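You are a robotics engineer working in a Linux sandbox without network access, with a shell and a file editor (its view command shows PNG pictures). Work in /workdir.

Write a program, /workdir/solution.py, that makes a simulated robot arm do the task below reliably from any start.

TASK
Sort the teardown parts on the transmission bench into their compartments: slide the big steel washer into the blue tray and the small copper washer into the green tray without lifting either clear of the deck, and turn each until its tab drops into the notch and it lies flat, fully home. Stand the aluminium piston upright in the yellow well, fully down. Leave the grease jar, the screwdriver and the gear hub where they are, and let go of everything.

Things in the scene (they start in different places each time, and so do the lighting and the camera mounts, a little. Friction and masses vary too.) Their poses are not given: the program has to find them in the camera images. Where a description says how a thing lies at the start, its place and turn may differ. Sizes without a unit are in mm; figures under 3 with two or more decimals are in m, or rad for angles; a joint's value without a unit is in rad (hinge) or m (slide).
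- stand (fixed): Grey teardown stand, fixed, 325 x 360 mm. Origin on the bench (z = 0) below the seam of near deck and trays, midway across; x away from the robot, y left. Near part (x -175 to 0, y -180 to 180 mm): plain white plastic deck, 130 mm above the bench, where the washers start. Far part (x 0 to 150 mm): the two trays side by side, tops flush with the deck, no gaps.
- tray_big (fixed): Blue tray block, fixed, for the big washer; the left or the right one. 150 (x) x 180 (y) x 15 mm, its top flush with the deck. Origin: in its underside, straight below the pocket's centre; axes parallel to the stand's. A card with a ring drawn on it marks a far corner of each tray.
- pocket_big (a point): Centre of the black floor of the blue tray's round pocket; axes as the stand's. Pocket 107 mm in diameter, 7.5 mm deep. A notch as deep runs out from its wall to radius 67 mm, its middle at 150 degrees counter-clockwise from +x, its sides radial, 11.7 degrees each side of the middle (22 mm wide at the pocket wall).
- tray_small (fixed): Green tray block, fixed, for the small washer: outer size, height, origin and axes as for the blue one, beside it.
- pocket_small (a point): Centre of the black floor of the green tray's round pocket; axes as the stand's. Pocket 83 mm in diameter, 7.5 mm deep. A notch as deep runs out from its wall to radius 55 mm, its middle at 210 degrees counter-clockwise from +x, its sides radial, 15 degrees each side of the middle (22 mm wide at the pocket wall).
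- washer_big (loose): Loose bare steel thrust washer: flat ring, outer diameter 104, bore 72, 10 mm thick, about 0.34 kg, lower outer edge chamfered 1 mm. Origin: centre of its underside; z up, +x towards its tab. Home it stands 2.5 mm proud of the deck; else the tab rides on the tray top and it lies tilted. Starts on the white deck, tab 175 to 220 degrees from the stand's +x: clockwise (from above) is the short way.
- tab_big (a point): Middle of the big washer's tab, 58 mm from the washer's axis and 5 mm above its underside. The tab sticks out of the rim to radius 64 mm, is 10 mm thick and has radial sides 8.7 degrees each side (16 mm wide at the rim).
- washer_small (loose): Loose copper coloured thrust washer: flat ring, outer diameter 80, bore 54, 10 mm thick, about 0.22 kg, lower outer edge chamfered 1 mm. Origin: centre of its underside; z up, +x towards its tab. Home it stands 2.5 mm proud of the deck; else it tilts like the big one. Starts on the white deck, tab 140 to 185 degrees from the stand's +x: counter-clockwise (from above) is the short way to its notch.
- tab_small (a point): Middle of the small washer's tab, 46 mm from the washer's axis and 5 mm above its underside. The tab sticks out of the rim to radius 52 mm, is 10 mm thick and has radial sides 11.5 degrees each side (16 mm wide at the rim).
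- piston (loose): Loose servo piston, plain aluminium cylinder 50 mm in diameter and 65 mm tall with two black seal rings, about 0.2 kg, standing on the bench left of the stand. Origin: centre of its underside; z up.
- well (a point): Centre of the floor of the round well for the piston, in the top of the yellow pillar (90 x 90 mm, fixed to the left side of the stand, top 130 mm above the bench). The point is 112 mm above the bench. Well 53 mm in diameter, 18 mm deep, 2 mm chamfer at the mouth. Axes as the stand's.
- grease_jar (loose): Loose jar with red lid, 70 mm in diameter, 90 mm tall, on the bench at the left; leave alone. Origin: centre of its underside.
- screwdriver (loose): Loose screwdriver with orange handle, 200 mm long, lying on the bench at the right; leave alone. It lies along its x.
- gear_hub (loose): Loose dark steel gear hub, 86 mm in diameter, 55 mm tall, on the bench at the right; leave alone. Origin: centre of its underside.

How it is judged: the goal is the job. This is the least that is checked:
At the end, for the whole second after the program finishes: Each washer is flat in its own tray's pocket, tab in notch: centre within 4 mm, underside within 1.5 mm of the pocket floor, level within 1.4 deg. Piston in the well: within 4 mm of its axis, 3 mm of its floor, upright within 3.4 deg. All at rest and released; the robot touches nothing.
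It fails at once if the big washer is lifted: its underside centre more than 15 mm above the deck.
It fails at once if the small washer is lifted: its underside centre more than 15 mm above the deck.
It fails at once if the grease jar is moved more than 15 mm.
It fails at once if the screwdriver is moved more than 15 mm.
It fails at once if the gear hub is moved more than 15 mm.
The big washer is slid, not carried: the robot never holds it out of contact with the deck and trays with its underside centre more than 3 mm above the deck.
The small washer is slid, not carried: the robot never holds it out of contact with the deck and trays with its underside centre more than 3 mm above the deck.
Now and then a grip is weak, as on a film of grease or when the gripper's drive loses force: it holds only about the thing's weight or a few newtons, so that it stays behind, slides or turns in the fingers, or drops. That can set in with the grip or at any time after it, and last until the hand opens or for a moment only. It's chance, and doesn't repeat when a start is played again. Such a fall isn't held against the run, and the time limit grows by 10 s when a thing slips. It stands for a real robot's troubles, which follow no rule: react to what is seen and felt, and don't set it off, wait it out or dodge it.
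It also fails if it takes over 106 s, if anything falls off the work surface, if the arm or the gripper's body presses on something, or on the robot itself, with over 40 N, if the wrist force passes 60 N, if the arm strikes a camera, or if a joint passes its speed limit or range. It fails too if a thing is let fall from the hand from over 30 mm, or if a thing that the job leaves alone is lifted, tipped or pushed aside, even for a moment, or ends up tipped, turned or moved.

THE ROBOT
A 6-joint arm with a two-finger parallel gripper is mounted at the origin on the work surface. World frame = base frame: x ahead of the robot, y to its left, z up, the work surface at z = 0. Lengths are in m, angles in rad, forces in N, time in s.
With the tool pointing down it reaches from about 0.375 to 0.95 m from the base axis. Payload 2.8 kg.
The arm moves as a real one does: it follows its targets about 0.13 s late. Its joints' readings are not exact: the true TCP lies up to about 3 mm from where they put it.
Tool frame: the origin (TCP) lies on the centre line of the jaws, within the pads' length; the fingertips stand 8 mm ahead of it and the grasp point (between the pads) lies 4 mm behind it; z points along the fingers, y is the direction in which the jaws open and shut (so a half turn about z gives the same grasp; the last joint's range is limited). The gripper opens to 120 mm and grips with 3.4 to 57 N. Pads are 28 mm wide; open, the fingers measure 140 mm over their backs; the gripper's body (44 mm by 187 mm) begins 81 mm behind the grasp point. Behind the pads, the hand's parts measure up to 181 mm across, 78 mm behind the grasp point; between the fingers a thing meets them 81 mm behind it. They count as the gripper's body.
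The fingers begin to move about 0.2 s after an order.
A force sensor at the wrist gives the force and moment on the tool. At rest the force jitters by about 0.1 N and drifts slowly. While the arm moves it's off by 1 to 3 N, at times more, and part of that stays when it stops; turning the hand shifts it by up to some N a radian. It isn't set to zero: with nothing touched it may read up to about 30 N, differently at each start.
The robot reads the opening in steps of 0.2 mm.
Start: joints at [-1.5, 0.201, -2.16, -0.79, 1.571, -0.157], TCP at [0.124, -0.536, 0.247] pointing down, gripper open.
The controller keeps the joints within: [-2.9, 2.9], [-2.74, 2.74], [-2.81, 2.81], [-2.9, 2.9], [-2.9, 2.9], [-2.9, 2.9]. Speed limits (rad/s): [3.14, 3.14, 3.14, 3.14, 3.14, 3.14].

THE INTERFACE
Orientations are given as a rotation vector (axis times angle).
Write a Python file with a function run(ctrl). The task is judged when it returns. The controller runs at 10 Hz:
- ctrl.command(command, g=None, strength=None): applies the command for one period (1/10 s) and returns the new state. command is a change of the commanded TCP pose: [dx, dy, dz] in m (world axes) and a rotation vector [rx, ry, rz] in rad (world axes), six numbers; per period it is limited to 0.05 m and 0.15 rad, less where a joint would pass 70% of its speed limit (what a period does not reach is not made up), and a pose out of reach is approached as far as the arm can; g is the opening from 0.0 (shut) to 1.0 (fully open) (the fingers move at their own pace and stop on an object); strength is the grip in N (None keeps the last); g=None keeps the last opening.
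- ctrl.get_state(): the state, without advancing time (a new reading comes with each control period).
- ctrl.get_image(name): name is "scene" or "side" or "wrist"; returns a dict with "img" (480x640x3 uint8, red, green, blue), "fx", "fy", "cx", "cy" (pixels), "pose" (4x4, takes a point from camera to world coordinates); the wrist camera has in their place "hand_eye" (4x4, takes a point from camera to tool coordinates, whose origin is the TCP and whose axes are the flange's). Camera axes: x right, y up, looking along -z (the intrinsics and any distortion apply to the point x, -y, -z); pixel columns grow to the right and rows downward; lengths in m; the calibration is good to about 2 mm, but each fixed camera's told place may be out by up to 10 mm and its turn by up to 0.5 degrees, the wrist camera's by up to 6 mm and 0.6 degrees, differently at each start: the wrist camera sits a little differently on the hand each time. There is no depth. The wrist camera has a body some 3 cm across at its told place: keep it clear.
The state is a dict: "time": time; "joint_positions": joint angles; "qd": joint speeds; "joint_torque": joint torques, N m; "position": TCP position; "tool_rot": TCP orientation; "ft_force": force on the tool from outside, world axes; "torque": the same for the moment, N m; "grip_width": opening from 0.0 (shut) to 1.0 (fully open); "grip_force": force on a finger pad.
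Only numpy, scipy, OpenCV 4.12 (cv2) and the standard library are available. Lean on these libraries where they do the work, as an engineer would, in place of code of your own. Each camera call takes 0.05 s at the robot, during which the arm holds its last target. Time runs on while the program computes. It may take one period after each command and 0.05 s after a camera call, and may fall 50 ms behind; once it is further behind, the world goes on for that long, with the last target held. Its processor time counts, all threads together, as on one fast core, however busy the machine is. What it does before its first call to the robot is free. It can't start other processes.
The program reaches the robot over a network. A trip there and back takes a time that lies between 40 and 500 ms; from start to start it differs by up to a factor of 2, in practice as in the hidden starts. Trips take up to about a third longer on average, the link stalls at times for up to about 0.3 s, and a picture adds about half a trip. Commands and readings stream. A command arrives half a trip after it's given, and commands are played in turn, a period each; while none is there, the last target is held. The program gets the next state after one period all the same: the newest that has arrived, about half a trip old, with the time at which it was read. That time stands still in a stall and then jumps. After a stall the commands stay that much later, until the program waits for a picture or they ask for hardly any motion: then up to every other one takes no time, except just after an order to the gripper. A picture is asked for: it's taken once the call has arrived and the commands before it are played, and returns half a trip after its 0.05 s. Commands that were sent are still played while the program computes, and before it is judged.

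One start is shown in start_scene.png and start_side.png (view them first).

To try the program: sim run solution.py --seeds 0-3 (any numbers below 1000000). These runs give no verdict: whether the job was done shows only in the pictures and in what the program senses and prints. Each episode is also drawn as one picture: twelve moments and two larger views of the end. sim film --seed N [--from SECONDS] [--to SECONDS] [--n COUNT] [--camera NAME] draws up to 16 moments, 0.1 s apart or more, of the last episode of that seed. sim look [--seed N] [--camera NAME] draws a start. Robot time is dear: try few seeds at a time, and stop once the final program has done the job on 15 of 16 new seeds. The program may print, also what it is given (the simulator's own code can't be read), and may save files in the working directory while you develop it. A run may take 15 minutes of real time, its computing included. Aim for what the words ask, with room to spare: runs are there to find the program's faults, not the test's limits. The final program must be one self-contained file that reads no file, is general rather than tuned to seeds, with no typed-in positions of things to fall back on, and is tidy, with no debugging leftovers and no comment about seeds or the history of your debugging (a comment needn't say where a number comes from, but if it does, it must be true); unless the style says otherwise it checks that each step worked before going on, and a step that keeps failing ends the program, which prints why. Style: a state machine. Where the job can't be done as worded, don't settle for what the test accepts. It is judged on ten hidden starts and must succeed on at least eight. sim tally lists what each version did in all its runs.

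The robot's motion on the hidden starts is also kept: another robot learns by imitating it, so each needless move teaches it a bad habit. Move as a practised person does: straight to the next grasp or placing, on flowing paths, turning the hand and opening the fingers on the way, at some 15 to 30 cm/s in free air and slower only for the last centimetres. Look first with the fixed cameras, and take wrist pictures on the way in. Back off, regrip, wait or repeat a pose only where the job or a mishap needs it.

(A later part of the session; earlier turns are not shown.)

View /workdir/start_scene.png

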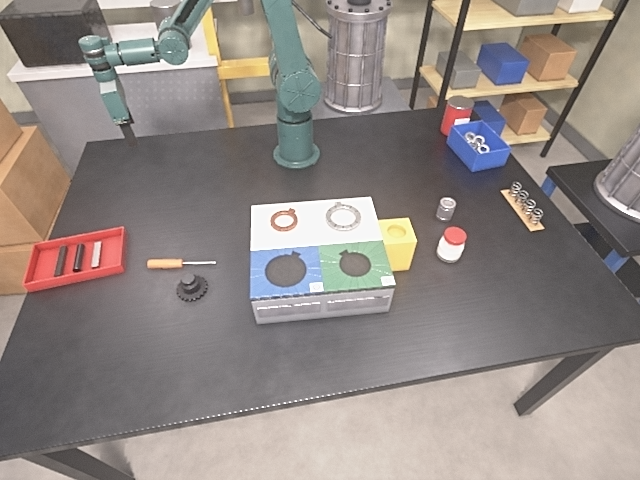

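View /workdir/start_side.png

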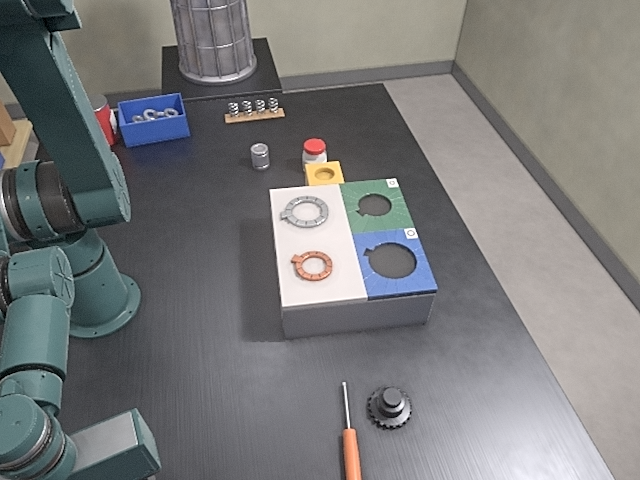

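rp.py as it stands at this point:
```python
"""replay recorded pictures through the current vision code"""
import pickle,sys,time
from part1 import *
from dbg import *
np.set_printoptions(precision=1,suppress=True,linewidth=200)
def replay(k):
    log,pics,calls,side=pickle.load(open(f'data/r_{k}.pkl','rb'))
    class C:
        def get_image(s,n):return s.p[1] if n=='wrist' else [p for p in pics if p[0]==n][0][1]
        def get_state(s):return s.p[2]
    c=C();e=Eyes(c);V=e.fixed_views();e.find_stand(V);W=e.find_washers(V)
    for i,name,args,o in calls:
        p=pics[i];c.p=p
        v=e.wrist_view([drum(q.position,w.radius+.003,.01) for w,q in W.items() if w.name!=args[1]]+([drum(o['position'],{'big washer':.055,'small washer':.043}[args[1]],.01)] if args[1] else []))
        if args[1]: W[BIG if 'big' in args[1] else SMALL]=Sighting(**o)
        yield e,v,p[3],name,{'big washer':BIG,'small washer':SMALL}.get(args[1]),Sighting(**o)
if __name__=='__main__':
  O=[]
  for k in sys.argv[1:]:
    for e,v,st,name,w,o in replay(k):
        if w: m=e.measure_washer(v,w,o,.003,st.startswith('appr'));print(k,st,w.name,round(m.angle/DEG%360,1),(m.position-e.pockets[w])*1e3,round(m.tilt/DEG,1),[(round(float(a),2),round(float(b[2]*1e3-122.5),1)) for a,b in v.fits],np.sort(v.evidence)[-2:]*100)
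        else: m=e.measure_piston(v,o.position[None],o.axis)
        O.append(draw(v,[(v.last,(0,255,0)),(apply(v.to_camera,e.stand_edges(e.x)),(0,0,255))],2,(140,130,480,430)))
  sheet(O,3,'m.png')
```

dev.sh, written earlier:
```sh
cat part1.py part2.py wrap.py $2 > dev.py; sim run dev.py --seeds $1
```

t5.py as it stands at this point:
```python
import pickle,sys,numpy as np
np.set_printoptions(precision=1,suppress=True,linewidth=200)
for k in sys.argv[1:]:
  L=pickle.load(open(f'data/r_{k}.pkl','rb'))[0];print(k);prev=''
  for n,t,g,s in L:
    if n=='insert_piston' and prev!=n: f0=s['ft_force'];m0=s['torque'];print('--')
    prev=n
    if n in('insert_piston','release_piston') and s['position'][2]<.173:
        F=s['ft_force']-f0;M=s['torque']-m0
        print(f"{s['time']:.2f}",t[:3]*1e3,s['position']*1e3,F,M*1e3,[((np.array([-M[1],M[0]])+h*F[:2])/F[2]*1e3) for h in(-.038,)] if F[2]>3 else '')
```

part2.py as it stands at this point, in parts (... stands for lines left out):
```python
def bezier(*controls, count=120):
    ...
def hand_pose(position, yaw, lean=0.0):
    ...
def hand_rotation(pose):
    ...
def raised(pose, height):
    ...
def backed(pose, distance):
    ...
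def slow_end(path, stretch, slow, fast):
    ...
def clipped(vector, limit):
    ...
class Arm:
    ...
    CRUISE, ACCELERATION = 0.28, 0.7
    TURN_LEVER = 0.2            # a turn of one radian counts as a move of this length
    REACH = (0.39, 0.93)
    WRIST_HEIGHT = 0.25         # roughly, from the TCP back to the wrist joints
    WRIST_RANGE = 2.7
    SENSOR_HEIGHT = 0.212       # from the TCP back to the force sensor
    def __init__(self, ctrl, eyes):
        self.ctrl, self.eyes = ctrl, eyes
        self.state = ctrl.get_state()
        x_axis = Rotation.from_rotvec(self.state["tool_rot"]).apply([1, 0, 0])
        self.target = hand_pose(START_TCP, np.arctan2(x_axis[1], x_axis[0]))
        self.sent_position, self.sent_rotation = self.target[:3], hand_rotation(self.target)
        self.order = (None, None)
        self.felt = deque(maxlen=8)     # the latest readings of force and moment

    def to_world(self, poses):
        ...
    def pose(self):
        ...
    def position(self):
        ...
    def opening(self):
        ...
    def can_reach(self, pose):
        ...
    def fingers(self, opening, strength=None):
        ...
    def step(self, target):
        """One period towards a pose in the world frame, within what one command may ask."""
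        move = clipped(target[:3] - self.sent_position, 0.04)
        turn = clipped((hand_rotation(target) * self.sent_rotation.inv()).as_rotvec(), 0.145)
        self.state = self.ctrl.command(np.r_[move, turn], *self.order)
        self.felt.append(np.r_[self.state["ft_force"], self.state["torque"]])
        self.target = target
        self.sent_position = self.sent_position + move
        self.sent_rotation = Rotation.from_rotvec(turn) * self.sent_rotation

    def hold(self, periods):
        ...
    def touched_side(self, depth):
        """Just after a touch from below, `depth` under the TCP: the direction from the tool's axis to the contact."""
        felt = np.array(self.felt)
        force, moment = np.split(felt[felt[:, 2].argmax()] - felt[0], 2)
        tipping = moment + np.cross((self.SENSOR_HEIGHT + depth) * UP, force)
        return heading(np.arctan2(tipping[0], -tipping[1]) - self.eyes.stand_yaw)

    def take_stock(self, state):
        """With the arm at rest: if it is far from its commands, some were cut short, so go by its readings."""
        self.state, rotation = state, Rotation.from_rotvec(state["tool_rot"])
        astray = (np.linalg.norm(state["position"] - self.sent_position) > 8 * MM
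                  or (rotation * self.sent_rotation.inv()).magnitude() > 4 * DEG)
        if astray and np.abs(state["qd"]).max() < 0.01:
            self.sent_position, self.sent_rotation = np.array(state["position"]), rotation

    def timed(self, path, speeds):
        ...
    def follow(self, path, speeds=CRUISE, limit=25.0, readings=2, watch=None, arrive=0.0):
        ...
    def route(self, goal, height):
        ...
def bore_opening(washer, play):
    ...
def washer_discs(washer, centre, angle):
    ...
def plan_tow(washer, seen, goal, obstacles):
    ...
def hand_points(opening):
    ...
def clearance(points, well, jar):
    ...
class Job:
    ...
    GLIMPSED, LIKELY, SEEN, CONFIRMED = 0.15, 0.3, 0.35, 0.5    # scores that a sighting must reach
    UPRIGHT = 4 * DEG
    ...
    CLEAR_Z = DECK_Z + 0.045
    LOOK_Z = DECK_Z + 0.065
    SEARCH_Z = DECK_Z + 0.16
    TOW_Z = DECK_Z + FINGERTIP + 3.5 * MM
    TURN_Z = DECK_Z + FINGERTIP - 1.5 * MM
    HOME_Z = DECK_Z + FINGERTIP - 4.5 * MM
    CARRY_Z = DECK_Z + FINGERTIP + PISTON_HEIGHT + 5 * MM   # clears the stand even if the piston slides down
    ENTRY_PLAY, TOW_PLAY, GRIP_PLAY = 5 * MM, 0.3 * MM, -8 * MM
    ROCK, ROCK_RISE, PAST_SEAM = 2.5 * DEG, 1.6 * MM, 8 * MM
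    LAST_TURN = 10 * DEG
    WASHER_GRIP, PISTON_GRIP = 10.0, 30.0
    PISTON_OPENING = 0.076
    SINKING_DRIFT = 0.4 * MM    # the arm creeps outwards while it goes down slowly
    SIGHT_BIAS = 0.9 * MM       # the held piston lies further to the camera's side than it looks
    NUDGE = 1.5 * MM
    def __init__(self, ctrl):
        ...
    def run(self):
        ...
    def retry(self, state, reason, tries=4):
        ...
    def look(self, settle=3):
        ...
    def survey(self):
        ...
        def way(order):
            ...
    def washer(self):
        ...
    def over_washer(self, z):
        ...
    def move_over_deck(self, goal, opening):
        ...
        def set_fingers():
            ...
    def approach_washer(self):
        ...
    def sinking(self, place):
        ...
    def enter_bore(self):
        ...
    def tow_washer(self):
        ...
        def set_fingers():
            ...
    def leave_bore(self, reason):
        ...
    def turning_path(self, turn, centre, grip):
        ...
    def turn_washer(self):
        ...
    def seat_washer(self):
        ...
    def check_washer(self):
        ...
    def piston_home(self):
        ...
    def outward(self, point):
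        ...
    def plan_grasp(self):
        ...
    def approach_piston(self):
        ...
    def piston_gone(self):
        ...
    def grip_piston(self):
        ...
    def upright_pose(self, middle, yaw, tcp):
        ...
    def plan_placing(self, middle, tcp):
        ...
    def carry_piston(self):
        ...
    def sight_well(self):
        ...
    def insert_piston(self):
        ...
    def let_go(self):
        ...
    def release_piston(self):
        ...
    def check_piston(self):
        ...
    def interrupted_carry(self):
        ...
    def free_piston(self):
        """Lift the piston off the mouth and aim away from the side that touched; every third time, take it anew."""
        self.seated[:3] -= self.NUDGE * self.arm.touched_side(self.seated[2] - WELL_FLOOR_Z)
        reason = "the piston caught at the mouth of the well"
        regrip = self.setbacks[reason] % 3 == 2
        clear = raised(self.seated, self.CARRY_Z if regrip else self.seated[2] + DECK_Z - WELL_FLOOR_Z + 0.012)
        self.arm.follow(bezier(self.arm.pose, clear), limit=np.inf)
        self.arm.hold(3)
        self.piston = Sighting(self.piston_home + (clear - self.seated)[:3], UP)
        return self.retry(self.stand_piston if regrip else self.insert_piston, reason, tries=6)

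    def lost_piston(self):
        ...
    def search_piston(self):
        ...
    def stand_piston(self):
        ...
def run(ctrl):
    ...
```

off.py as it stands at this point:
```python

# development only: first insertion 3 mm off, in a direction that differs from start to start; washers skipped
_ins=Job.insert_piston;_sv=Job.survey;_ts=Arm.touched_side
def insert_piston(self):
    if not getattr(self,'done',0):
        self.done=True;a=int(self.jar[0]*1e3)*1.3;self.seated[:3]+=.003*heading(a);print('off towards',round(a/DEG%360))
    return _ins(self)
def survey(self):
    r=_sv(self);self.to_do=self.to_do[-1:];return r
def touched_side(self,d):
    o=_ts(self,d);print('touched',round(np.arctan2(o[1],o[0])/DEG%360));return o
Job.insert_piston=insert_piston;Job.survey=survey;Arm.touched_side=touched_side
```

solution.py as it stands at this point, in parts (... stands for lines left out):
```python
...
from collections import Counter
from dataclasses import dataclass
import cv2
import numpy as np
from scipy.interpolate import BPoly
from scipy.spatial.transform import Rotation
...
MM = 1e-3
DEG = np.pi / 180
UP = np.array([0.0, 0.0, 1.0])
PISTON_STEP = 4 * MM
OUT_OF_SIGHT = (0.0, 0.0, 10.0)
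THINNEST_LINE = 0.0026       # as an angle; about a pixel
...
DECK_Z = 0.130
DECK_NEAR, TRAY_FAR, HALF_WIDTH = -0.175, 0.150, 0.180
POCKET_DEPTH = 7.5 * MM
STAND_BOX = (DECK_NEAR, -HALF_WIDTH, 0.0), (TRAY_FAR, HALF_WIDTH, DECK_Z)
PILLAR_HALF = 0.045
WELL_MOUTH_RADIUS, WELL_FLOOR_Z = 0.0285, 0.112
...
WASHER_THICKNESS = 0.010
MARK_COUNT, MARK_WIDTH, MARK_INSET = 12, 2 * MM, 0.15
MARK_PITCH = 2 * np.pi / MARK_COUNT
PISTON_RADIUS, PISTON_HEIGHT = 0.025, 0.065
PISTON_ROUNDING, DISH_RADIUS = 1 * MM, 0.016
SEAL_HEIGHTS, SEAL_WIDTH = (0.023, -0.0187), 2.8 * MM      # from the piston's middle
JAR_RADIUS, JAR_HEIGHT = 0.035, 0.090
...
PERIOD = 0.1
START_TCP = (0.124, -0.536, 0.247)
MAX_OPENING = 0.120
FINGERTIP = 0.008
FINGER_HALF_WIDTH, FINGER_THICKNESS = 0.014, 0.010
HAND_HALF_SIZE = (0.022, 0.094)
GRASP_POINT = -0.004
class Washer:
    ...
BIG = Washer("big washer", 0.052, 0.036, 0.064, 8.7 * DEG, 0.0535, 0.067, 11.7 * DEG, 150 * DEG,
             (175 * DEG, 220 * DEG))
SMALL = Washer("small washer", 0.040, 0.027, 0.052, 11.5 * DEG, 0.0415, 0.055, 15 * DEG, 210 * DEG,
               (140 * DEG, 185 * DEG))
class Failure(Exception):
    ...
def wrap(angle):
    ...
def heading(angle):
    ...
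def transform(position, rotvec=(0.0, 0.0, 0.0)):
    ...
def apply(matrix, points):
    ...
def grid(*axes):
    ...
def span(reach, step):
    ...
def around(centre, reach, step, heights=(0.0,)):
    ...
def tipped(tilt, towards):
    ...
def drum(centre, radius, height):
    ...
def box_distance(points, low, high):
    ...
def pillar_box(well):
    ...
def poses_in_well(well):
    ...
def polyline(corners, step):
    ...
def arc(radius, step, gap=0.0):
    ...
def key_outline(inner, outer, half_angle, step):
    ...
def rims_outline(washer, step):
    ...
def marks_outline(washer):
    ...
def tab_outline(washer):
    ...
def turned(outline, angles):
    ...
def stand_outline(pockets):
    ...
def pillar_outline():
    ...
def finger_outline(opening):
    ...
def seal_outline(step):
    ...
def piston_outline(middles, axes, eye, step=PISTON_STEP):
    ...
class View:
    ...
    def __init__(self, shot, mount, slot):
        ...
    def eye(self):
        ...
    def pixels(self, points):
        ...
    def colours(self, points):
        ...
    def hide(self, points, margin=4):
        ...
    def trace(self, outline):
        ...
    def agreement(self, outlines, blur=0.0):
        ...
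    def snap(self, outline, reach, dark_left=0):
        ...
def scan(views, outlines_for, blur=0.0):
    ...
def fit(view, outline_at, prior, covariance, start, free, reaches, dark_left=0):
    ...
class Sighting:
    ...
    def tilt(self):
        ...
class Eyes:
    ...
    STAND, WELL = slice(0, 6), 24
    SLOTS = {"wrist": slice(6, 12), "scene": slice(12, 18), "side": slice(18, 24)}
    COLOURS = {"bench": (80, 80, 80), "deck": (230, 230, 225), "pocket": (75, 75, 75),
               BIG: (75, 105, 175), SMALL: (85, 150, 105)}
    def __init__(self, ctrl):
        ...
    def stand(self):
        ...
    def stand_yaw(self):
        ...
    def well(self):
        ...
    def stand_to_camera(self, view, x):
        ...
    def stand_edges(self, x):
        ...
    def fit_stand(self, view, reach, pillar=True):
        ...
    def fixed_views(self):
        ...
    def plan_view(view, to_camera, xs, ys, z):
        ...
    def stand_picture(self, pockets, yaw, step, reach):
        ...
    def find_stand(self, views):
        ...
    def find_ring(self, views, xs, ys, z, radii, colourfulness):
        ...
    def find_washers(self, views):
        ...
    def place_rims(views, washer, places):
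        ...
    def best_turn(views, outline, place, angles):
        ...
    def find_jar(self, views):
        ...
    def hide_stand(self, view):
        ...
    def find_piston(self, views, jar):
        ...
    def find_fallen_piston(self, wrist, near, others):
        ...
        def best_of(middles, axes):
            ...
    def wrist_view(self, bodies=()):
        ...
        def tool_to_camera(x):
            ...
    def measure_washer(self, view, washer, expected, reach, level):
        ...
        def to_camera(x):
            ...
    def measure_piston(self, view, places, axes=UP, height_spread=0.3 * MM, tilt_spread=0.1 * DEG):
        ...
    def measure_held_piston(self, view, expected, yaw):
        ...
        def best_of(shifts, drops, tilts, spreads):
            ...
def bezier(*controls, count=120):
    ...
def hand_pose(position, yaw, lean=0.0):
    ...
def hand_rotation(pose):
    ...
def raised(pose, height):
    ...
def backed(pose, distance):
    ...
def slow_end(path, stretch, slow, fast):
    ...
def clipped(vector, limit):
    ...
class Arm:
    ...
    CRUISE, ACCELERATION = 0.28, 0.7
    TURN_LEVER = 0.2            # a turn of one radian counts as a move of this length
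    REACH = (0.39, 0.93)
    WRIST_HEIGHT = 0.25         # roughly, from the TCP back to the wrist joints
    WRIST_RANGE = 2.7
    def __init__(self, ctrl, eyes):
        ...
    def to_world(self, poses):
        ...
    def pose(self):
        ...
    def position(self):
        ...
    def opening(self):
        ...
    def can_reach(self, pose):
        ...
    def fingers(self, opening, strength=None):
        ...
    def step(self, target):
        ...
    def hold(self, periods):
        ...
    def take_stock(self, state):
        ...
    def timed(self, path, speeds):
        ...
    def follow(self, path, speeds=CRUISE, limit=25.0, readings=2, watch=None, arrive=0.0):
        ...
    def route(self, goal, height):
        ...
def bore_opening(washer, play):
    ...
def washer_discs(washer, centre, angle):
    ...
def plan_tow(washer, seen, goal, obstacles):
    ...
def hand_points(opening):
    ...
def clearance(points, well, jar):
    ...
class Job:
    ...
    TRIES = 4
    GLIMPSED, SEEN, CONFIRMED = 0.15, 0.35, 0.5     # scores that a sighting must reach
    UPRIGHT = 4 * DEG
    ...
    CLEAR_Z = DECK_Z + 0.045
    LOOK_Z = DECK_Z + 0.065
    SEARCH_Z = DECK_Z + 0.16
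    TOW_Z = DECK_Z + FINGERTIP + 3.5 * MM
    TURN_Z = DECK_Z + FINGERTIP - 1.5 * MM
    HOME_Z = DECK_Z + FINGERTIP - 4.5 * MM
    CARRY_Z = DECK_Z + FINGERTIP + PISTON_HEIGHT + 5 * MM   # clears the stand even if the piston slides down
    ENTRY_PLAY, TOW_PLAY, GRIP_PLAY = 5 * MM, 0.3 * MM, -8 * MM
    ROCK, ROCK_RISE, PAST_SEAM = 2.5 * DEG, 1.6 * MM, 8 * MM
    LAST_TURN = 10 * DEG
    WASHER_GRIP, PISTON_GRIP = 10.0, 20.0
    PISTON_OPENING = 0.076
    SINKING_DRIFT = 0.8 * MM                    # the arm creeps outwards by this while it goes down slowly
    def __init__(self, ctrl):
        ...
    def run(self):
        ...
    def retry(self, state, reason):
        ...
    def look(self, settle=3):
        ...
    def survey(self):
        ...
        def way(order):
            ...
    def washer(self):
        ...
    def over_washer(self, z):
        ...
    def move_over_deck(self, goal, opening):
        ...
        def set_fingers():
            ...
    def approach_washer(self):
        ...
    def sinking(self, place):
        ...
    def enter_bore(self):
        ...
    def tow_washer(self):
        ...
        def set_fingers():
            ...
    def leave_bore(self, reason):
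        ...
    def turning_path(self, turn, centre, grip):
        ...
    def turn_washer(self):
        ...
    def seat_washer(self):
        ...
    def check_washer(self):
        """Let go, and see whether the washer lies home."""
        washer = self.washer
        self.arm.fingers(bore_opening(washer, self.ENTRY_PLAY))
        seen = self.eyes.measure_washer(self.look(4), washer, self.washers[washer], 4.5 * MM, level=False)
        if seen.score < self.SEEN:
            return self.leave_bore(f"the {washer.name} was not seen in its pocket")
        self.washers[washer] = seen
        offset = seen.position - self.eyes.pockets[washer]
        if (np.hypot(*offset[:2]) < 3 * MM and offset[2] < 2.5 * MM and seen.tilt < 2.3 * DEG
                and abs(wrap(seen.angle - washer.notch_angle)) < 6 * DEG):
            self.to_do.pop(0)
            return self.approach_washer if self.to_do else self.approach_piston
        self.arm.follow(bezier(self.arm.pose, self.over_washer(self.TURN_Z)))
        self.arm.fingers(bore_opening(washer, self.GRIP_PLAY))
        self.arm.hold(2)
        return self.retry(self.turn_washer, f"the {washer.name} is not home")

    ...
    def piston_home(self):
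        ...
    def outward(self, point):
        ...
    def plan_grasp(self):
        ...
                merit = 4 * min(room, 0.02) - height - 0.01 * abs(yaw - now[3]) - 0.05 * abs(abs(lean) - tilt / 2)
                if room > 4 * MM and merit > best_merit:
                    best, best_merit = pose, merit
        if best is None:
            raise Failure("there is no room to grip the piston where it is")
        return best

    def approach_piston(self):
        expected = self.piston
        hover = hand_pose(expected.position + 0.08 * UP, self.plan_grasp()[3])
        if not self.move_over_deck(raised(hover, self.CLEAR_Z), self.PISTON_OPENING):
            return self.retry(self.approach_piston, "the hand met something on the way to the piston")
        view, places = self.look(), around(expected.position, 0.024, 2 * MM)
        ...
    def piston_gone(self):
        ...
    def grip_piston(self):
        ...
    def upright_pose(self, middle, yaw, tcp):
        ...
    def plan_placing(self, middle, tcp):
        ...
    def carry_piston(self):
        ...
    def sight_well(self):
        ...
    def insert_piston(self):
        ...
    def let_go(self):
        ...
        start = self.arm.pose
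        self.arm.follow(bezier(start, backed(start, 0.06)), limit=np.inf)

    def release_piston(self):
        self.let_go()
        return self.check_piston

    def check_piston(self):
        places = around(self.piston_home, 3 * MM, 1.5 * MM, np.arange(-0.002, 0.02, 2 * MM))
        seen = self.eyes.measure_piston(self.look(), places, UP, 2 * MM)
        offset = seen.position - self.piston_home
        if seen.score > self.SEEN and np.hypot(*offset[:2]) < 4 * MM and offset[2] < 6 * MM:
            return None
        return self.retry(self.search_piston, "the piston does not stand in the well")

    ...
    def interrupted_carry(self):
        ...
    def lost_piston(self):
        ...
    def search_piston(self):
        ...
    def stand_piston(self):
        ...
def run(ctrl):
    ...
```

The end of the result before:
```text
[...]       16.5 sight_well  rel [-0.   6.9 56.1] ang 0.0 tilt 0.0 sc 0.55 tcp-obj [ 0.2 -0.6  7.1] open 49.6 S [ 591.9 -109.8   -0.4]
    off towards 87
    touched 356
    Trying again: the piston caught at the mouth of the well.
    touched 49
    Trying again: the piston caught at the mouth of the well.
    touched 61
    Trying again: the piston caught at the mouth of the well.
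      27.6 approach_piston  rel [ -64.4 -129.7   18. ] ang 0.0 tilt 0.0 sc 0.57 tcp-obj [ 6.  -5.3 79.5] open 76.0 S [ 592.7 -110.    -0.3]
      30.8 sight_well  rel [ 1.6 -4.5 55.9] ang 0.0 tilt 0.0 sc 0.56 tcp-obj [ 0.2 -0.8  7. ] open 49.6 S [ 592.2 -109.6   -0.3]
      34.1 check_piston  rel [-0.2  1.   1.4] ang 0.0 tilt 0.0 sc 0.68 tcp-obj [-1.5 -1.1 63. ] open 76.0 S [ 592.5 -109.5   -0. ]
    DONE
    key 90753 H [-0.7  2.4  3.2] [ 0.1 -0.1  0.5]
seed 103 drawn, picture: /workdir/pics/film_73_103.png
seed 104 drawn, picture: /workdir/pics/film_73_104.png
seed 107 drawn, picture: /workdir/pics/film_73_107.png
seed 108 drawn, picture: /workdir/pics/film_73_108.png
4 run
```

```bash
cd /workdir && cat > t15.py <<'E'
import sys
from rp import *
O=[]
for k in sys.argv[1:]:
    log,pics,calls,side=pickle.load(open(f'data/r_{k}.pkl','rb'))
    for i,p in enumerate(pics):
        if p[0]!='wrist' or p[3] not in('approach_piston','check_piston'):continue
        v=View(p[1],None,None);_,x,v.to_camera,v.hidden=p[4];e=Eyes(None);e.x=x
        o=Sighting(**[c[3] for c in calls if c[0]==i][0])
        if o.tilt>.1:continue
        if p[3]=='check_piston':r=e.measure_piston(v,around(e.well+.0325*UP,3*MM,1.5*MM,np.arange(-0.002,0.02,2*MM)),UP,2*MM)
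        else:
            c=np.array([-.0875,.09,.1625]) if o.position[2]>.13 else o.position
            r=e.measure_piston(v,around(c,.024,.002))
        print(k,i,p[3][:5],'deck' if o.position[2]>.16 else '    ',(r.position-o.position)*1e3,round(o.score,2),round(r.score,2))
        if o.position[2]>.16 or len(sys.argv)<4:
          im=draw(v,[(apply(v.to_camera,piston_outline(r.position,r.axis,v.eye)[0]),(0,255,0))],3,(230,180,390,340));cv2.putText(im,f'{k} {i}',(5,25),0,.8,(0,0,255),2);O.append(im)
sheet(O,5,'m.png')
E
python3 t15.py 58270 90753 28031 61682 22673 6223 89601 41722 34609; python3 t5.py 90753 58270 | grep -B1 -A3 array | cut -c1-110 | head -90
```

View /workdir/m.png

```text
58270 5 appro      [-0. -0.  0.] 0.79 0.79
58270 7 appro deck [0. 0. 0.] 0.45 0.45
58270 9 appro deck [0. 0. 0.] 0.41 0.41
58270 11 appro deck [0. 0. 0.] 0.41 0.41
58270 13 appro deck [0. 0. 0.] 0.39 0.39
58270 15 appro deck [0. 0. 0.] 0.4 0.4
90753 5 appro      [ 0. -0.  0.] 0.83 0.83
90753 7 appro deck [0. 0. 0.] 0.57 0.57
90753 9 check      [ 0.  -0.   0.1] 0.68 0.68
28031 5 appro      [ 0. -0.  0.] 0.91 0.91
28031 7 appro deck [0. 0. 0.] 0.47 0.47
28031 9 check      [ 0.   0.  -0.1] 0.64 0.64
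61682 8 appro      [ 0. -0.  0.] 0.81 0.81
61682 10 check      [-0.  -0.1  0. ] 0.53 0.53
22673 12 appro      [ 0. -0.  0.] 0.85 0.85
22673 15 appro deck [0. 0. 0.] 0.49 0.49
22673 17 check      [0. 0. 0.] 0.59 0.59
6223 8 appro      [0. 0. 0.] 0.76 0.76
6223 10 appro deck [0. 0. 0.] 0.44 0.44
6223 12 check      [0. 0. 0.] 0.66 0.66
89601 8 appro      [0. 0. 0.] 0.74 0.74
89601 10 appro deck [0. 0. 0.] 0.53 0.53
89601 12 check      [0. 0. 0.] 0.63 0.63
41722 8 appro      [ 0. -0.  0.] 0.56 0.56
41722 10 check      [0. 0. 0.] 0.57 0.57
34609 8 appro      [ 0. -0.  0.] 0.66 0.71
34609 13 appro deck [0. 0. 0.] 0.54 0.48
34609 15 check      [-0.1 -1.8 -4. ] 0.65 0.66
17.53 [571.7 119.7 165. ] [572.2 120.  168.8] [ 0.3 -0.2 -0. ] [-1.6 10.8  5.2] 
17.63 [571.7 119.7 163. ] [572.9 119.8 167.7] [-2.6 -0.8  6.2] [-59.8 533.5  43.2] [array([-70.3,  -4.9])]
17.73 [572.2 120.  168.8] [574.3 119.9 167.6] [-6.  -1.4 14.1] [-115.2 1116.3   53.5] [array([-62.9,  -4.5])]
17.83 [572.2 120.  168.8] [575.9 120.1 167.5] [-11.2  -1.   24.1] [-158.9 2315.8   18.1] [array([-78.6,  -5.1]
17.93 [572.2 120.  168.8] [576.6 120.2 167.6] [-4.8 -0.2 19.3] [  4.9 912.6  14.3] [array([-38. ,   0.7])]
--
19.24 [570.2 119.8 165.2] [572.8 119.9 170.8] [0.3 0.3 0.2] [-18.5  29.5 -23.8] 
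19.32 [570.2 119.8 163.2] [572.8 119.9 168.9] [0.4 0.4 0.4] [-27.9 -12.4 -10.6] 
19.43 [570.2 119.8 161.1] [572.9 119.4 167.4] [-5.8 -2.1 11.4] [-425.6 1259.4   46.5] [array([-91.5, -30.5])]
19.53 [572.8 119.9 168.9] [573.7 118.2 166.5] [-7.7 -5.  16.9] [-933.4 1746.7   -3.1] [array([-86. , -43.9])]
19.63 [572.8 119.9 168.9] [574.4 117.  165.3] [-9.8 -7.6 20.3] [-1516.4  2125.7   -59.4] [array([-86.7, -60.6]
19.73 [572.8 119.9 168.9] [574.4 116.5 164.1] [-2.5 -7.8 12.5] [-1610.1   614.6   -90.7] [array([ -41.4, -104.
--
21.03 [569.2 118.7 165.2] [571.3 118.9 170.9] [ 0.5 -0.1 -0.1] [-11.2   7.2  13.8] 
21.13 [569.2 118.7 163.2] [570.2 118.9 167.6] [0.  0.2 0.1] [-25.   22.3  12.1] 
21.23 [569.2 118.7 161.1] [570.3 118.9 165.7] [-0.9 -0.1  3.1] [-98.  176.1  23.3] [array([-46.5, -30.9])]
21.34 [569.2 118.7 158.5] [571.6 118.7 165.1] [-4.9 -1.9 12.2] [-299.3 1072.6   75.5] [array([-72.5, -18.6])]
21.43 [570.3 118.9 165.7] [572.5 117.8 164.3] [-7.  -5.4 16.2] [-854.1 1341.7   85.9] [array([-66.5, -40.2])]
21.53 [570.3 118.9 165.7] [573.4 116.5 162.8] [-8.  -8.3 19.6] [-1574.6  1653.     41.5] [array([-68.6, -64. ]
21.63 [570.3 118.9 165.7] [573.7 116.  161.8] [-4.4 -8.2 15.6] [-1554.4   796.9   -10.5] [array([-40.5, -79.8]
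--
31.61 [571.6 116.9 168.7] [572.5 117.1 172.9] [0.4 0.4 0.2] [ -1.9  -9.9 -14.4] 
31.70 [571.6 116.9 166.8] [572.3 117.2 170.7] [0.6 0.3 0.1] [-8.1 -6.8 -5.5] 
--
32.61 [571.6 116.9 150. ] [571.9 117.2 150.2] [-0.2  0.3  1.3] [-8.  95.2 -8. ] 
32.70 [571.6 116.9 150. ] [572.3 117.1 150.2] [-1.1  0.1  3.5] [-56.3 347.2 -19.3] [array([-87.1, -17.4])]
32.81 [571.6 116.9 150. ] [572.4 117.1 150.2] [-1.1  0.1  3.8] [-64.9 314.4 -25.8] [array([-72.2, -18.3])]
32.91 [571.6 116.9 150. ] [572.4 117.2 150.1] [ 0.2 -0.2  2. ] [-11.7  14.  -12.2] 
33.01 [571.6 116.9 153.3] [572.1 117.2 149.6] [0.1 0.2 1.3] [-2.7 13.8  6.3] 
33.11 [571.6 116.9 163.3] [572.2 117.1 149.8] [-0.  -0.   1.5] [-14.7  -5.3   1.2] 
--
17.92 [512.7 272.5 163.5] [513.2 272.9 167.3] [-0.2 -0.4 -0.1] [ 2.8 -1.3 25.7] 
18.02 [512.7 272.5 161.5] [514.  273.  166.3] [-2.7 -2.4  7.2] [-356.6  702.3   86.5] [array([-83.5, -36.9])]
18.12 [513.2 272.9 167.3] [515.1 272.7 165.5] [-3.1 -4.7 11.4] [-782.4  826.9  111.2] [array([-62.1, -52.8])]
18.23 [513.2 272.9 167.3] [516.1 272.  164.4] [-3.5 -7.4 13.7] [-1276.8   815.7    52.8] [array([-50. , -72.7]
18.32 [513.2 272.9 167.3] [516.4 271.5 163.7] [-1.3 -6.  10.8] [-1084.4   340.     -5.5] [array([-26.7, -79.1]
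--
19.52 [512.4 271.  165.6] [514.3 271.8 172. ] [-0.5  0.4 -0.1] [-17.3  22.   -7.6] 
19.62 [512.4 271.  163.6] [515.  272.2 169.8] [-0.5  0.  -0. ] [  3.  -10.6  -9.5] 
19.73 [512.4 271.  161.6] [514.2 271.9 166.8] [-0.6  0.2 -0.4] [ -9.4  13.9 -17.5] 
19.82 [512.4 271.  159.6] [514.3 271.8 165. ] [-0.6 -0.4  3.8] [-70.7 115.3  -2.9] [array([-24.7, -14.9])]
19.91 [512.4 271.  157. ] [515.1 271.7 164. ] [-1.4 -2.1  9.7] [-331.4  325.5   67.4] [array([-27.9, -26. ])]
20.02 [514.3 271.8 165. ] [516.2 270.8 162.7] [-2.8 -5.7 14.2] [-1200.7   655.7     2. ] [array([-38.7, -69.3]
20.12 [514.3 271.8 165. ] [517.1 269.7 160.8] [-3.  -8.6 15.9] [-1745.4   635.5     3.2] [array([-32.7, -89.1]
20.23 [514.3 271.8 165. ] [517.3 269.2 159.5] [ 1.  -7.2 11.6] [-1501.1  -167.4   -46.3] [array([  11.3, -105.
--
21.43 [512.3 269.5 165.6] [514.  270.4 171.9] [ 0.  -0.4  0.3] [-31.2  -1.1  -6.7] 
21.52 [512.3 269.5 163.6] [514.7 270.7 169.7] [ 0.2 -0.5  0. ] [-13.1  -4.8  -6.4] 
--
21.82 [512.4 269.5 157. ] [514.4 270.4 163. ] [2.1 0.1 1. ] [  73.3 -446.3  -17. ] 
21.92 [512.4 269.5 154. ] [515.  270.1 161.6] [ 0.9 -2.   7.3] [-335.7  -59.5   42.7] [array([  3.6, -35.6])]
22.02 [514.4 270.4 163. ] [514.9 269.4 158.2] [ 5.9 -1.9  1.6] [ -349.1 -1476.4    -6. ] 
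22.12 [514.4 270.4 163. ] [514.9 269.4 155.5] [ 6.  -2.2  2.8] [ -381.  -1395.     -1.1] 
22.23 [514.4 270.4 163. ] [514.6 269.5 153.9] [ 8.7  0.2 -1.8] [  144.  -2131.5   -61.1]
```

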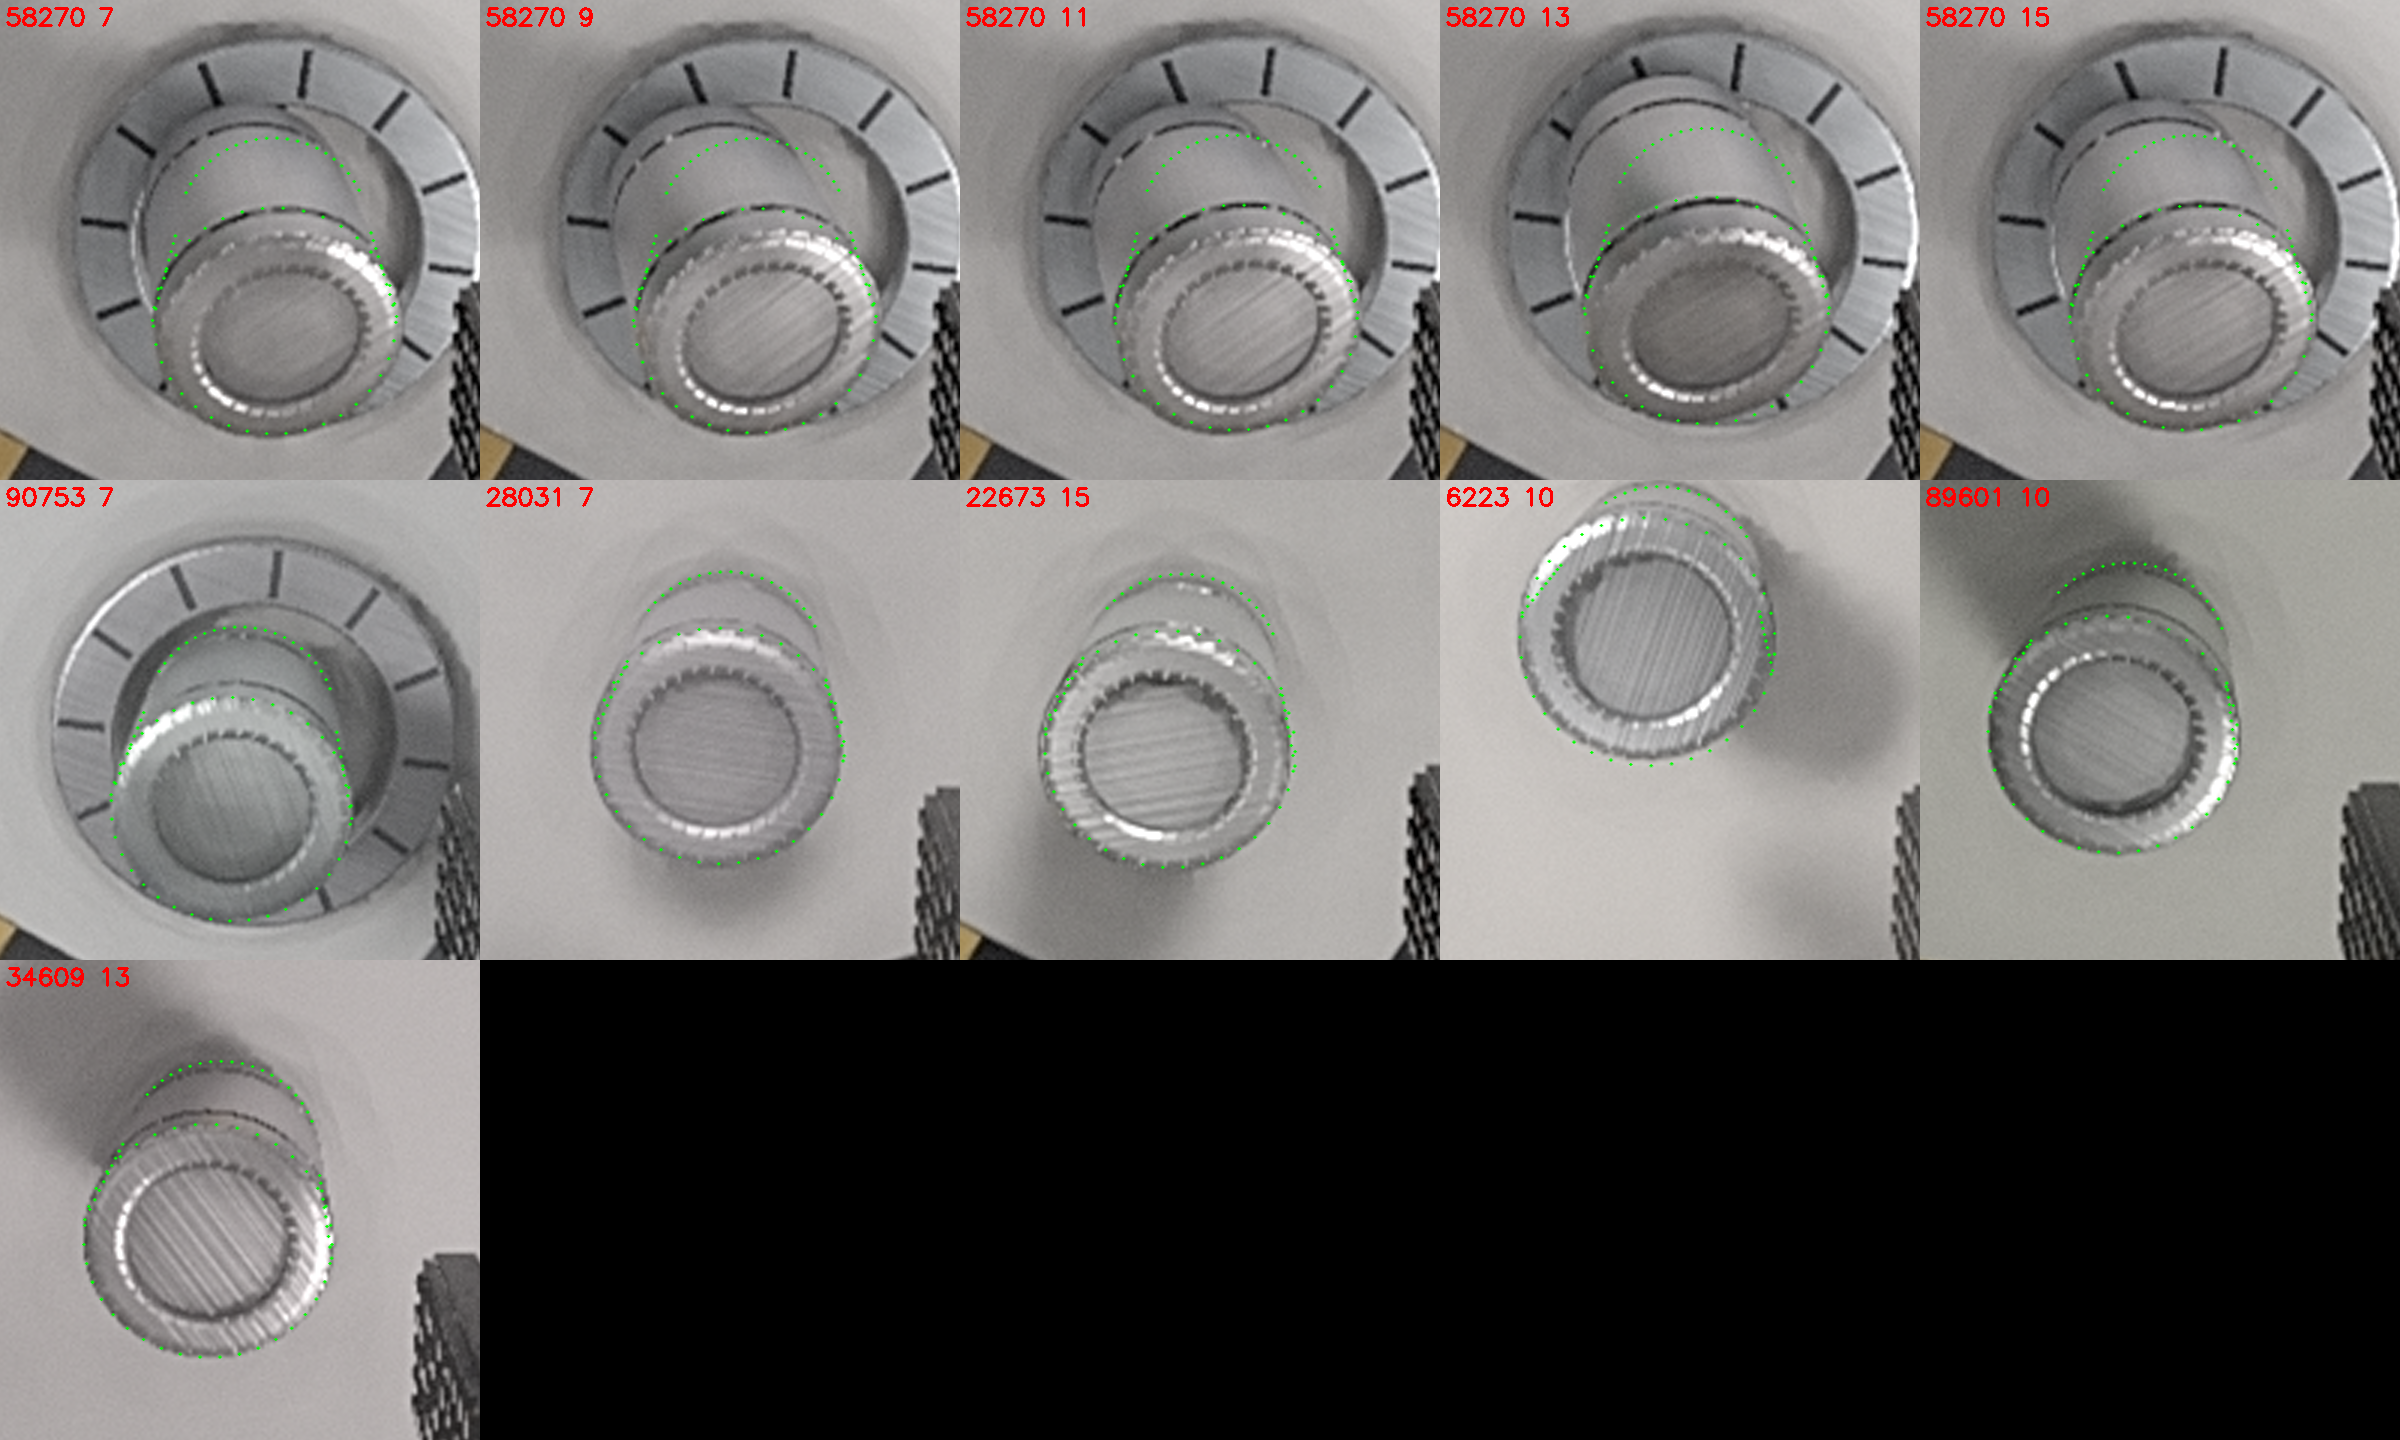

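```bash
cd /workdir && python3 - <<'E'
def rep(a,b):
    global s
    assert s.count(a)==1,a
    s=s.replace(a,b)
s=open('part2.py').read()
rep("# the latest readings of force and moment","# the latest readings of force, moment and position")
rep("""self.state["torque"]])""","""self.state["torque"], self.position])""")
a=s.index("    def touched_side");b=s.index("    def take_stock")
s=s[:a]+'''    def last_touch(self, depth):
        """Just after a touch from below, `depth` under the TCP: the direction from the tool's axis to the contact,
        and how far the hand moved while it pressed."""
        felt = np.array(self.felt)
        force, moment, moved = np.split(felt[felt[:, 2].argmax()] - felt[0], 3)
        tipping = moment + np.cross((self.SENSOR_HEIGHT + depth) * UP, force)
        return heading(np.arctan2(tipping[0], -tipping[1]) - self.eyes.stand_yaw), moved

'''+s[b:]
rep('''        """Lift the piston off the mouth and aim away from the side that touched; every third time, take it anew."""
        self.seated[:3] -= self.NUDGE * self.arm.touched_side(self.seated[2] - WELL_FLOOR_Z)
''','''        """Lift the piston off the mouth and aim away from the side that touched; every third time, take it anew.

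        While its foot was caught, the piston pivoted between the pads by as much as the hand moved across them.
        """
        side, moved = self.arm.last_touch(self.seated[2] - WELL_FLOOR_Z)
        across = heading(self.seated[3])
        self.seated[:3] += (moved @ across) * across - self.NUDGE * side
''')
open('part2.py','w').write(s)
E
cat > off.py <<'E'

# development only: first insertion 3 mm off, in a direction that differs from start to start
_ins=Job.insert_piston;_ts=Arm.last_touch
def insert_piston(self):
    if not getattr(self,'done',0):
        self.done=True;a=int(self.jar[0]*1e3)*1.3;self.seated[:3]+=.003*heading(a);print('off towards',round(a/DEG%360))
    return _ins(self)
def last_touch(self,d):
    o=_ts(self,d);print('touched',round(np.arctan2(o[0][1],o[0][0])/DEG%360),o[1]*1e3);return o
Job.insert_piston=insert_piston;Arm.last_touch=last_touch
E
bash dev.sh 104,107,108 off.py | grep -v "_washer"
```

```text
seed 104: ran (43.03 s, 0.65 s of it while the program computed)
  peaks (forces smoothed over 0.04 s; joint_speed as a share of its limit): {'wrist_N': 25.92, 'joint_speed': 0.37}
  printed:
      19.9 approach_piston  rel [ -89.8  182.7 -112. ] ang 0.0 tilt 0.0 sc 0.90 tcp-obj [  0.8  -3.1 142.1] open 76.0 S [558.2 -52.3   0.4]
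      24.0 sight_well  rel [-0.6  5.1 55.7] ang 0.0 tilt 0.0 sc 0.36 tcp-obj [0.2 0.  7.1] open 49.6 S [557.4 -52.2   0.6]
    off towards 273
    touched 335 [ 2.8  3.6 -7.8]
    Trying again: the piston caught at the mouth of the well.
    touched 291 [-0.8  0.  -9.6]
    Trying again: the piston caught at the mouth of the well.
    touched 57 [  3.4   1.2 -11.5]
    Trying again: the piston caught at the mouth of the well.
      35.3 approach_piston  rel [ -57.7 -129.4   18. ] ang 0.0 tilt 0.0 sc 0.49 tcp-obj [-0.2 -4.8 79. ] open 76.0 S [557.9 -52.6   0.6]
      38.4 sight_well  rel [ 1.7 -5.6 55.1] ang 0.0 tilt 0.0 sc 0.37 tcp-obj [0.3 0.3 7.7] open 49.6 S [557.8 -51.8   0.7]
      41.6 check_piston  rel [ 0.2  1.5 -1. ] ang 0.0 tilt 0.0 sc 0.62 tcp-obj [-0.8 -0.5 66.3] open 76.0 S [558.1 -51.7   1. ]
    DONE
    key 28031 H [ 1.1  2.7 -0.6] [-0.   0.   0.2]
seed 107: ran (36.01 s, 2.69 s of it while the program computed)
  peaks (forces smoothed over 0.04 s; joint_speed as a share of its limit): {'wrist_N': 17.52, 'joint_speed': 0.43}
  printed:
      20.9 approach_piston  rel [ -86.5  103.2 -112. ] ang 0.0 tilt 0.0 sc 0.80 tcp-obj [  1.2   0.5 143.6] open 76.0 S [562.2  48.4  -0.6]
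      24.7 sight_well  rel [-3.5  6.1 56.4] ang 0.0 tilt 0.0 sc 0.57 tcp-obj [-0.3 -0.1  7. ] open 49.6 S [562.7  47.3  -0.7]
    off towards 137
    touched 91 [ 2.3 -1.3 -9.5]
    Trying again: the piston caught at the mouth of the well.
      29.8 check_piston  rel [-1.4  4.  -2.7] ang 0.0 tilt 0.0 sc 0.57 tcp-obj [-2.  -4.9 67.1] open 76.0 S [563.1  47.8  -0.4]
    Trying again: the piston does not stand in the well.
      34.6 check_piston  rel [-0.4  1.2 -2.7] ang 0.0 tilt 0.0 sc 0.67 tcp-obj [ -1.7  -2.1 147.8] open 76.0 S [562.8  47.4  -0.1]
    DONE
    key 58270 H [-2.7 -0.8  0.8] [-0.1 -0.2 -0.1]
seed 108: ran (31.52 s, 0.49 s of it while the program computed)
  peaks (forces smoothed over 0.04 s; joint_speed as a share of its limit): {'wrist_N': 30.24, 'joint_speed': 0.41}
  printed:
      21.3 approach_piston  rel [  -5.5  134.4 -112. ] ang 0.0 tilt 0.0 sc 0.83 tcp-obj [  2.8  -3.1 142.5] open 76.0 S [ 592.6 -108.8   -0.9]
      25.2 sight_well  rel [ 0.5  6.4 56.1] ang 0.0 tilt 0.0 sc 0.53 tcp-obj [-0.2 -0.3  6.9] open 49.6 S [ 591.8 -109.6   -0.9]
    off towards 87
    touched 25 [ 2.9 -0.4 -9.8]
    Trying again: the piston caught at the mouth of the well.
      30.1 check_piston  rel [-1.   1.3  1.7] ang 0.0 tilt 0.0 sc 0.66 tcp-obj [-1.6 -0.1 62.6] open 76.0 S [ 592.2 -109.2   -0.5]
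    DONE
    key 90753 H [-0.9  2.3  2.7] [ 0.1 -0.2  0.5]
seed 104 drawn, picture: /workdir/pics/film_76_104.png
seed 107 drawn, picture: /workdir/pics/film_76_107.png
seed 108 drawn, picture: /workdir/pics/film_76_108.png
3 run
```

```bash
cd /workdir && cat > t16.py <<'E'
import sys,glob
from rp import *
for f in sorted(glob.glob('data/r_*.pkl')):
    log,pics,calls,side=pickle.load(open(f,'rb'))
    for i,p in enumerate(pics):
        if p[0]!='wrist' or p[3]!='check_piston':continue
        v=View(p[1],None,None);_,x,v.to_camera,v.hidden=p[4];e=Eyes(None);e.x=x
        o=Sighting(**[c[3] for c in calls if c[0]==i][0]);home=e.well+.0325*UP
        tool=np.linalg.inv(e.stand)@transform(p[2]['position'],p[2]['tool_rot']);yaw=np.arctan2(tool[1,0],tool[0,0]);S=''
        for dz in(0,-.008,-.016):
            h=home+dz*UP;r,a=e.measure_held_piston(v,h,yaw);d=r.position-h
            ok=not a and r.score>.3 and np.hypot(*d[:2])<.004 and d[2]<.004
            S+=f" | {d*1e3} {r.score:.2f} {'A' if a else ' '} {'OK' if ok else 'no'}"
        print(f[7:-4],i,(o.position-home)*1e3,round(o.score,2),S)
E
python3 t16.py
```

```text
12597 10 [0.2 0.5 0. ] 0.54  | [ 0.6  0.3 -0.4] 0.49   OK | [-1.2  1.7  0.3] 0.48   OK | [-0.8  1.4 10.2] 0.48   no
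15294 11 [ 0.6  0.2 -0.2] 0.58  | [ 0.5 -0.1 -0.5] 0.52   OK | [ 0.1  2.  -0.1] 0.51   OK | [ 0.1  1.5 10.9] 0.52   no
18720 10 [ 0.3 -1.4 -0.8] 0.56  | [-0.4 -0.5  0.4] 0.49   OK | [0.5 1.4 0. ] 0.50   OK | [-1.2 -2.   0.1] 0.53   OK
21980 10 [-0.2  0.3  1.2] 0.6  | [-0.1  0.5 -0.2] 0.53   OK | [-1.5  8.7  7.7] 0.64 A no | [-1.2  7.5  8.8] 0.61 A no
22673 17 [-1.7  2.5 -2.8] 0.59  | [-0.1  0.6  0. ] 0.43   OK | [-1.3  1.5  0.1] 0.48   OK | [ 0.5 -1.5  0.3] 0.50   OK
28031 12 [ 0.2  1.5 -1. ] 0.62  | [ 1.1  2.8 -0.2] 0.50   OK | [ 2.5  6.7 -3.8] 0.57 A no | [-0.3 -1.1  0.2] 0.44   OK
30246 10 [ 1.3  0.1 -1.7] 0.53  | [ 0.5 -0.5  0.2] 0.45   OK | [ 0.5  1.4 -0.5] 0.41   OK | [-0.6 -2.5  0.2] 0.51   OK
34609 15 [0.8 2.2 2.1] 0.65  | [ 0.6  1.7 -0.4] 0.58   OK | [-1.  -2.7 -0.1] 0.61   OK | [ 0.7 -0.2  9.8] 0.55   no
35009 10 [ 0.3  1.5 -3. ] 0.36  | [-1.5  1.7  0.2] 0.42   OK | [-1.4  1.2 -0.4] 0.40   OK | [-2.6  4.6 -0.6] 0.55 A no
37 10 [-1.6 -3.6  3.5] 0.48  | [-0.3 -0.7 -0.1] 0.58   OK | [0.1 1.4 0.3] 0.57   OK | [-0.  1. 10.] 0.57   no
41722 10 [-0.5 -1.2  2.5] 0.57  | [-0.3 -0.6 -0.1] 0.47   OK | [-0.7  1.8 -0.3] 0.51   OK | [-0.7  1.6  9.7] 0.52   no
44163 10 [ 1.1  0.9 -1.8] 0.67  | [ 0.5 -0.1 -0.7] 0.58   OK | [ 1.1  2.  -0.3] 0.58   OK | [ 1.2  1.3 11.3] 0.61   no
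53007 7 [ 0.6  1.4 -0.5] 0.72  | [ 0.3  1.  -0.6] 0.53   OK | [1.4 2.9 0.5] 0.53   OK | [-0.5 -0.9  0.3] 0.48   OK
53740 15 [1.  0.  0.8] 0.62  | [ 1.1  0.1 -0.5] 0.58   OK | [ 0.9 -0.1  8.1] 0.58   no | [-0.4 -1.3  0.3] 0.45   OK
58270 10 [-1.4  4.  -2.7] 0.57  | [ 0.   2.4 -0.3] 0.53   OK | [0.  1.9 8.9] 0.53   no | [-2.8  9.1  8.9] 0.58 A no
58270 14 [-0.4  1.2 -2.7] 0.67  | [-0.4  2.5 -0.3] 0.65   OK | [-2.8  9.6  7.7] 0.76 A no | [-3.  10.9  8.4] 0.74 A no
61682 10 [-0.1  0.8 -1.3] 0.53  | [-0.6 -0.1 -0.4] 0.52   OK | [ 0.2  2.1 -0.6] 0.47   OK | [3.6 8.8 9.1] 0.58 A no
6223 12 [ 0.3  1.4 -0.5] 0.66  | [ 0.2  0.9 -0.6] 0.48   OK | [ 0.1  2.9 -0.9] 0.50   OK | [-0.6 -1.4 -0.4] 0.43   OK
72441 12 [1.1 0.9 1.2] 0.62  | [ 0.7  1.5 -0.5] 0.59   OK | [0.7 1.5 7.5] 0.59   no | [-0.5  3.7 10.6] 0.55   no
74142 10 [ 0.2 -0.1  0.1] 0.59  | [ 0.2 -0.3 -0.3] 0.52   OK | [ 0.4  1.9 -0.2] 0.49   OK | [ 0.5  1.4 10.6] 0.51   no
74810 10 [ 0.2 -0.1  0.2] 0.52  | [ 0.5 -0.5  0. ] 0.58   OK | [-0.7  1.7 -0.4] 0.53   OK | [-0.9  0.8 11.3] 0.56   no
8140 13 [ 0.9  3.5 -1.9] 0.43  | [ 0.   0.1 -0.3] 0.50   OK | [-0.3  0.4 -0.2] 0.54   OK | [-0.5  0.8 -0. ] 0.57   OK
89601 12 [ 0.2  1.7 -1.3] 0.63  | [ 0.2  0.7 -0.3] 0.59   OK | [0.2 0.7 7.7] 0.59   no | [-0.2  2.5 10.4] 0.56   no
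90753 10 [-1.   1.3  1.7] 0.66  | [-1.2  1.8 -0.3] 0.53   OK | [ 0.4 -2.  -0.5] 0.44   OK | [0.1 0.5 0.3] 0.43   OK
93725 10 [ 0.1  0.2 -0.2] 0.58  | [ 0.3 -0.2 -0.6] 0.50   OK | [-0.7  3.  -0.4] 0.53   OK | [-0.4 -2.4  0.4] 0.52   OK
94124 10 [-0.7 -0.2  0.3] 0.66  | [-0.6 -0.4 -0.3] 0.55   OK | [-1.   1.7  0.3] 0.51   OK | [-0.7  1.2 10.9] 0.53   no
```

```bash
cd /workdir && python3 - <<'E'
s=open('part2.py').read()
a="if seen.score > self.SEEN and np.hypot(*offset[:2]) < 4 * MM and offset[2] < 6 * MM:"
assert a in s
s=s.replace(a,"if seen.score > self.LIKELY and np.hypot(*offset[:2]) < 5 * MM and offset[2] < 6 * MM:")
open('part2.py','w').write(s)
E
cat part1.py part2.py > solution.py; awk 'length>120{print FNR": "$0}' solution.py; python3 -m py_compile solution.py && sim run solution.py --seeds 200-203
```

```text
seed 200: ran (28.49 s, 0.46 s of it while the program computed)
  peaks (forces smoothed over 0.04 s; joint_speed as a share of its limit): {'wrist_N': 13.44, 'joint_speed': 0.42}
  printed:
    Done: both washers are home and the piston stands in its well.
seed 201: ran (29.73 s, 0.62 s of it while the program computed)
  peaks (forces smoothed over 0.04 s; joint_speed as a share of its limit): {'wrist_N': 8.01, 'joint_speed': 0.39}
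  printed:
    Done: both washers are home and the piston stands in its well.
seed 202: ran (28.19 s, 0.38 s of it while the program computed)
  peaks (forces smoothed over 0.04 s; joint_speed as a share of its limit): {'wrist_N': 11.4, 'joint_speed': 0.44}
  printed:
    Done: both washers are home and the piston stands in its well.
seed 203: ran (30.23 s, 0.33 s of it while the program computed)
  peaks (forces smoothed over 0.04 s; joint_speed as a share of its limit): {'wrist_N': 11.65, 'joint_speed': 0.39}
  printed:
    Done: both washers are home and the piston stands in its well.
seed 200 drawn, picture: /workdir/pics/film_80_200.png
seed 201 drawn, picture: /workdir/pics/film_80_201.png
seed 202 drawn, picture: /workdir/pics/film_80_202.png
seed 203 drawn, picture: /workdir/pics/film_80_203.png
4 run
```

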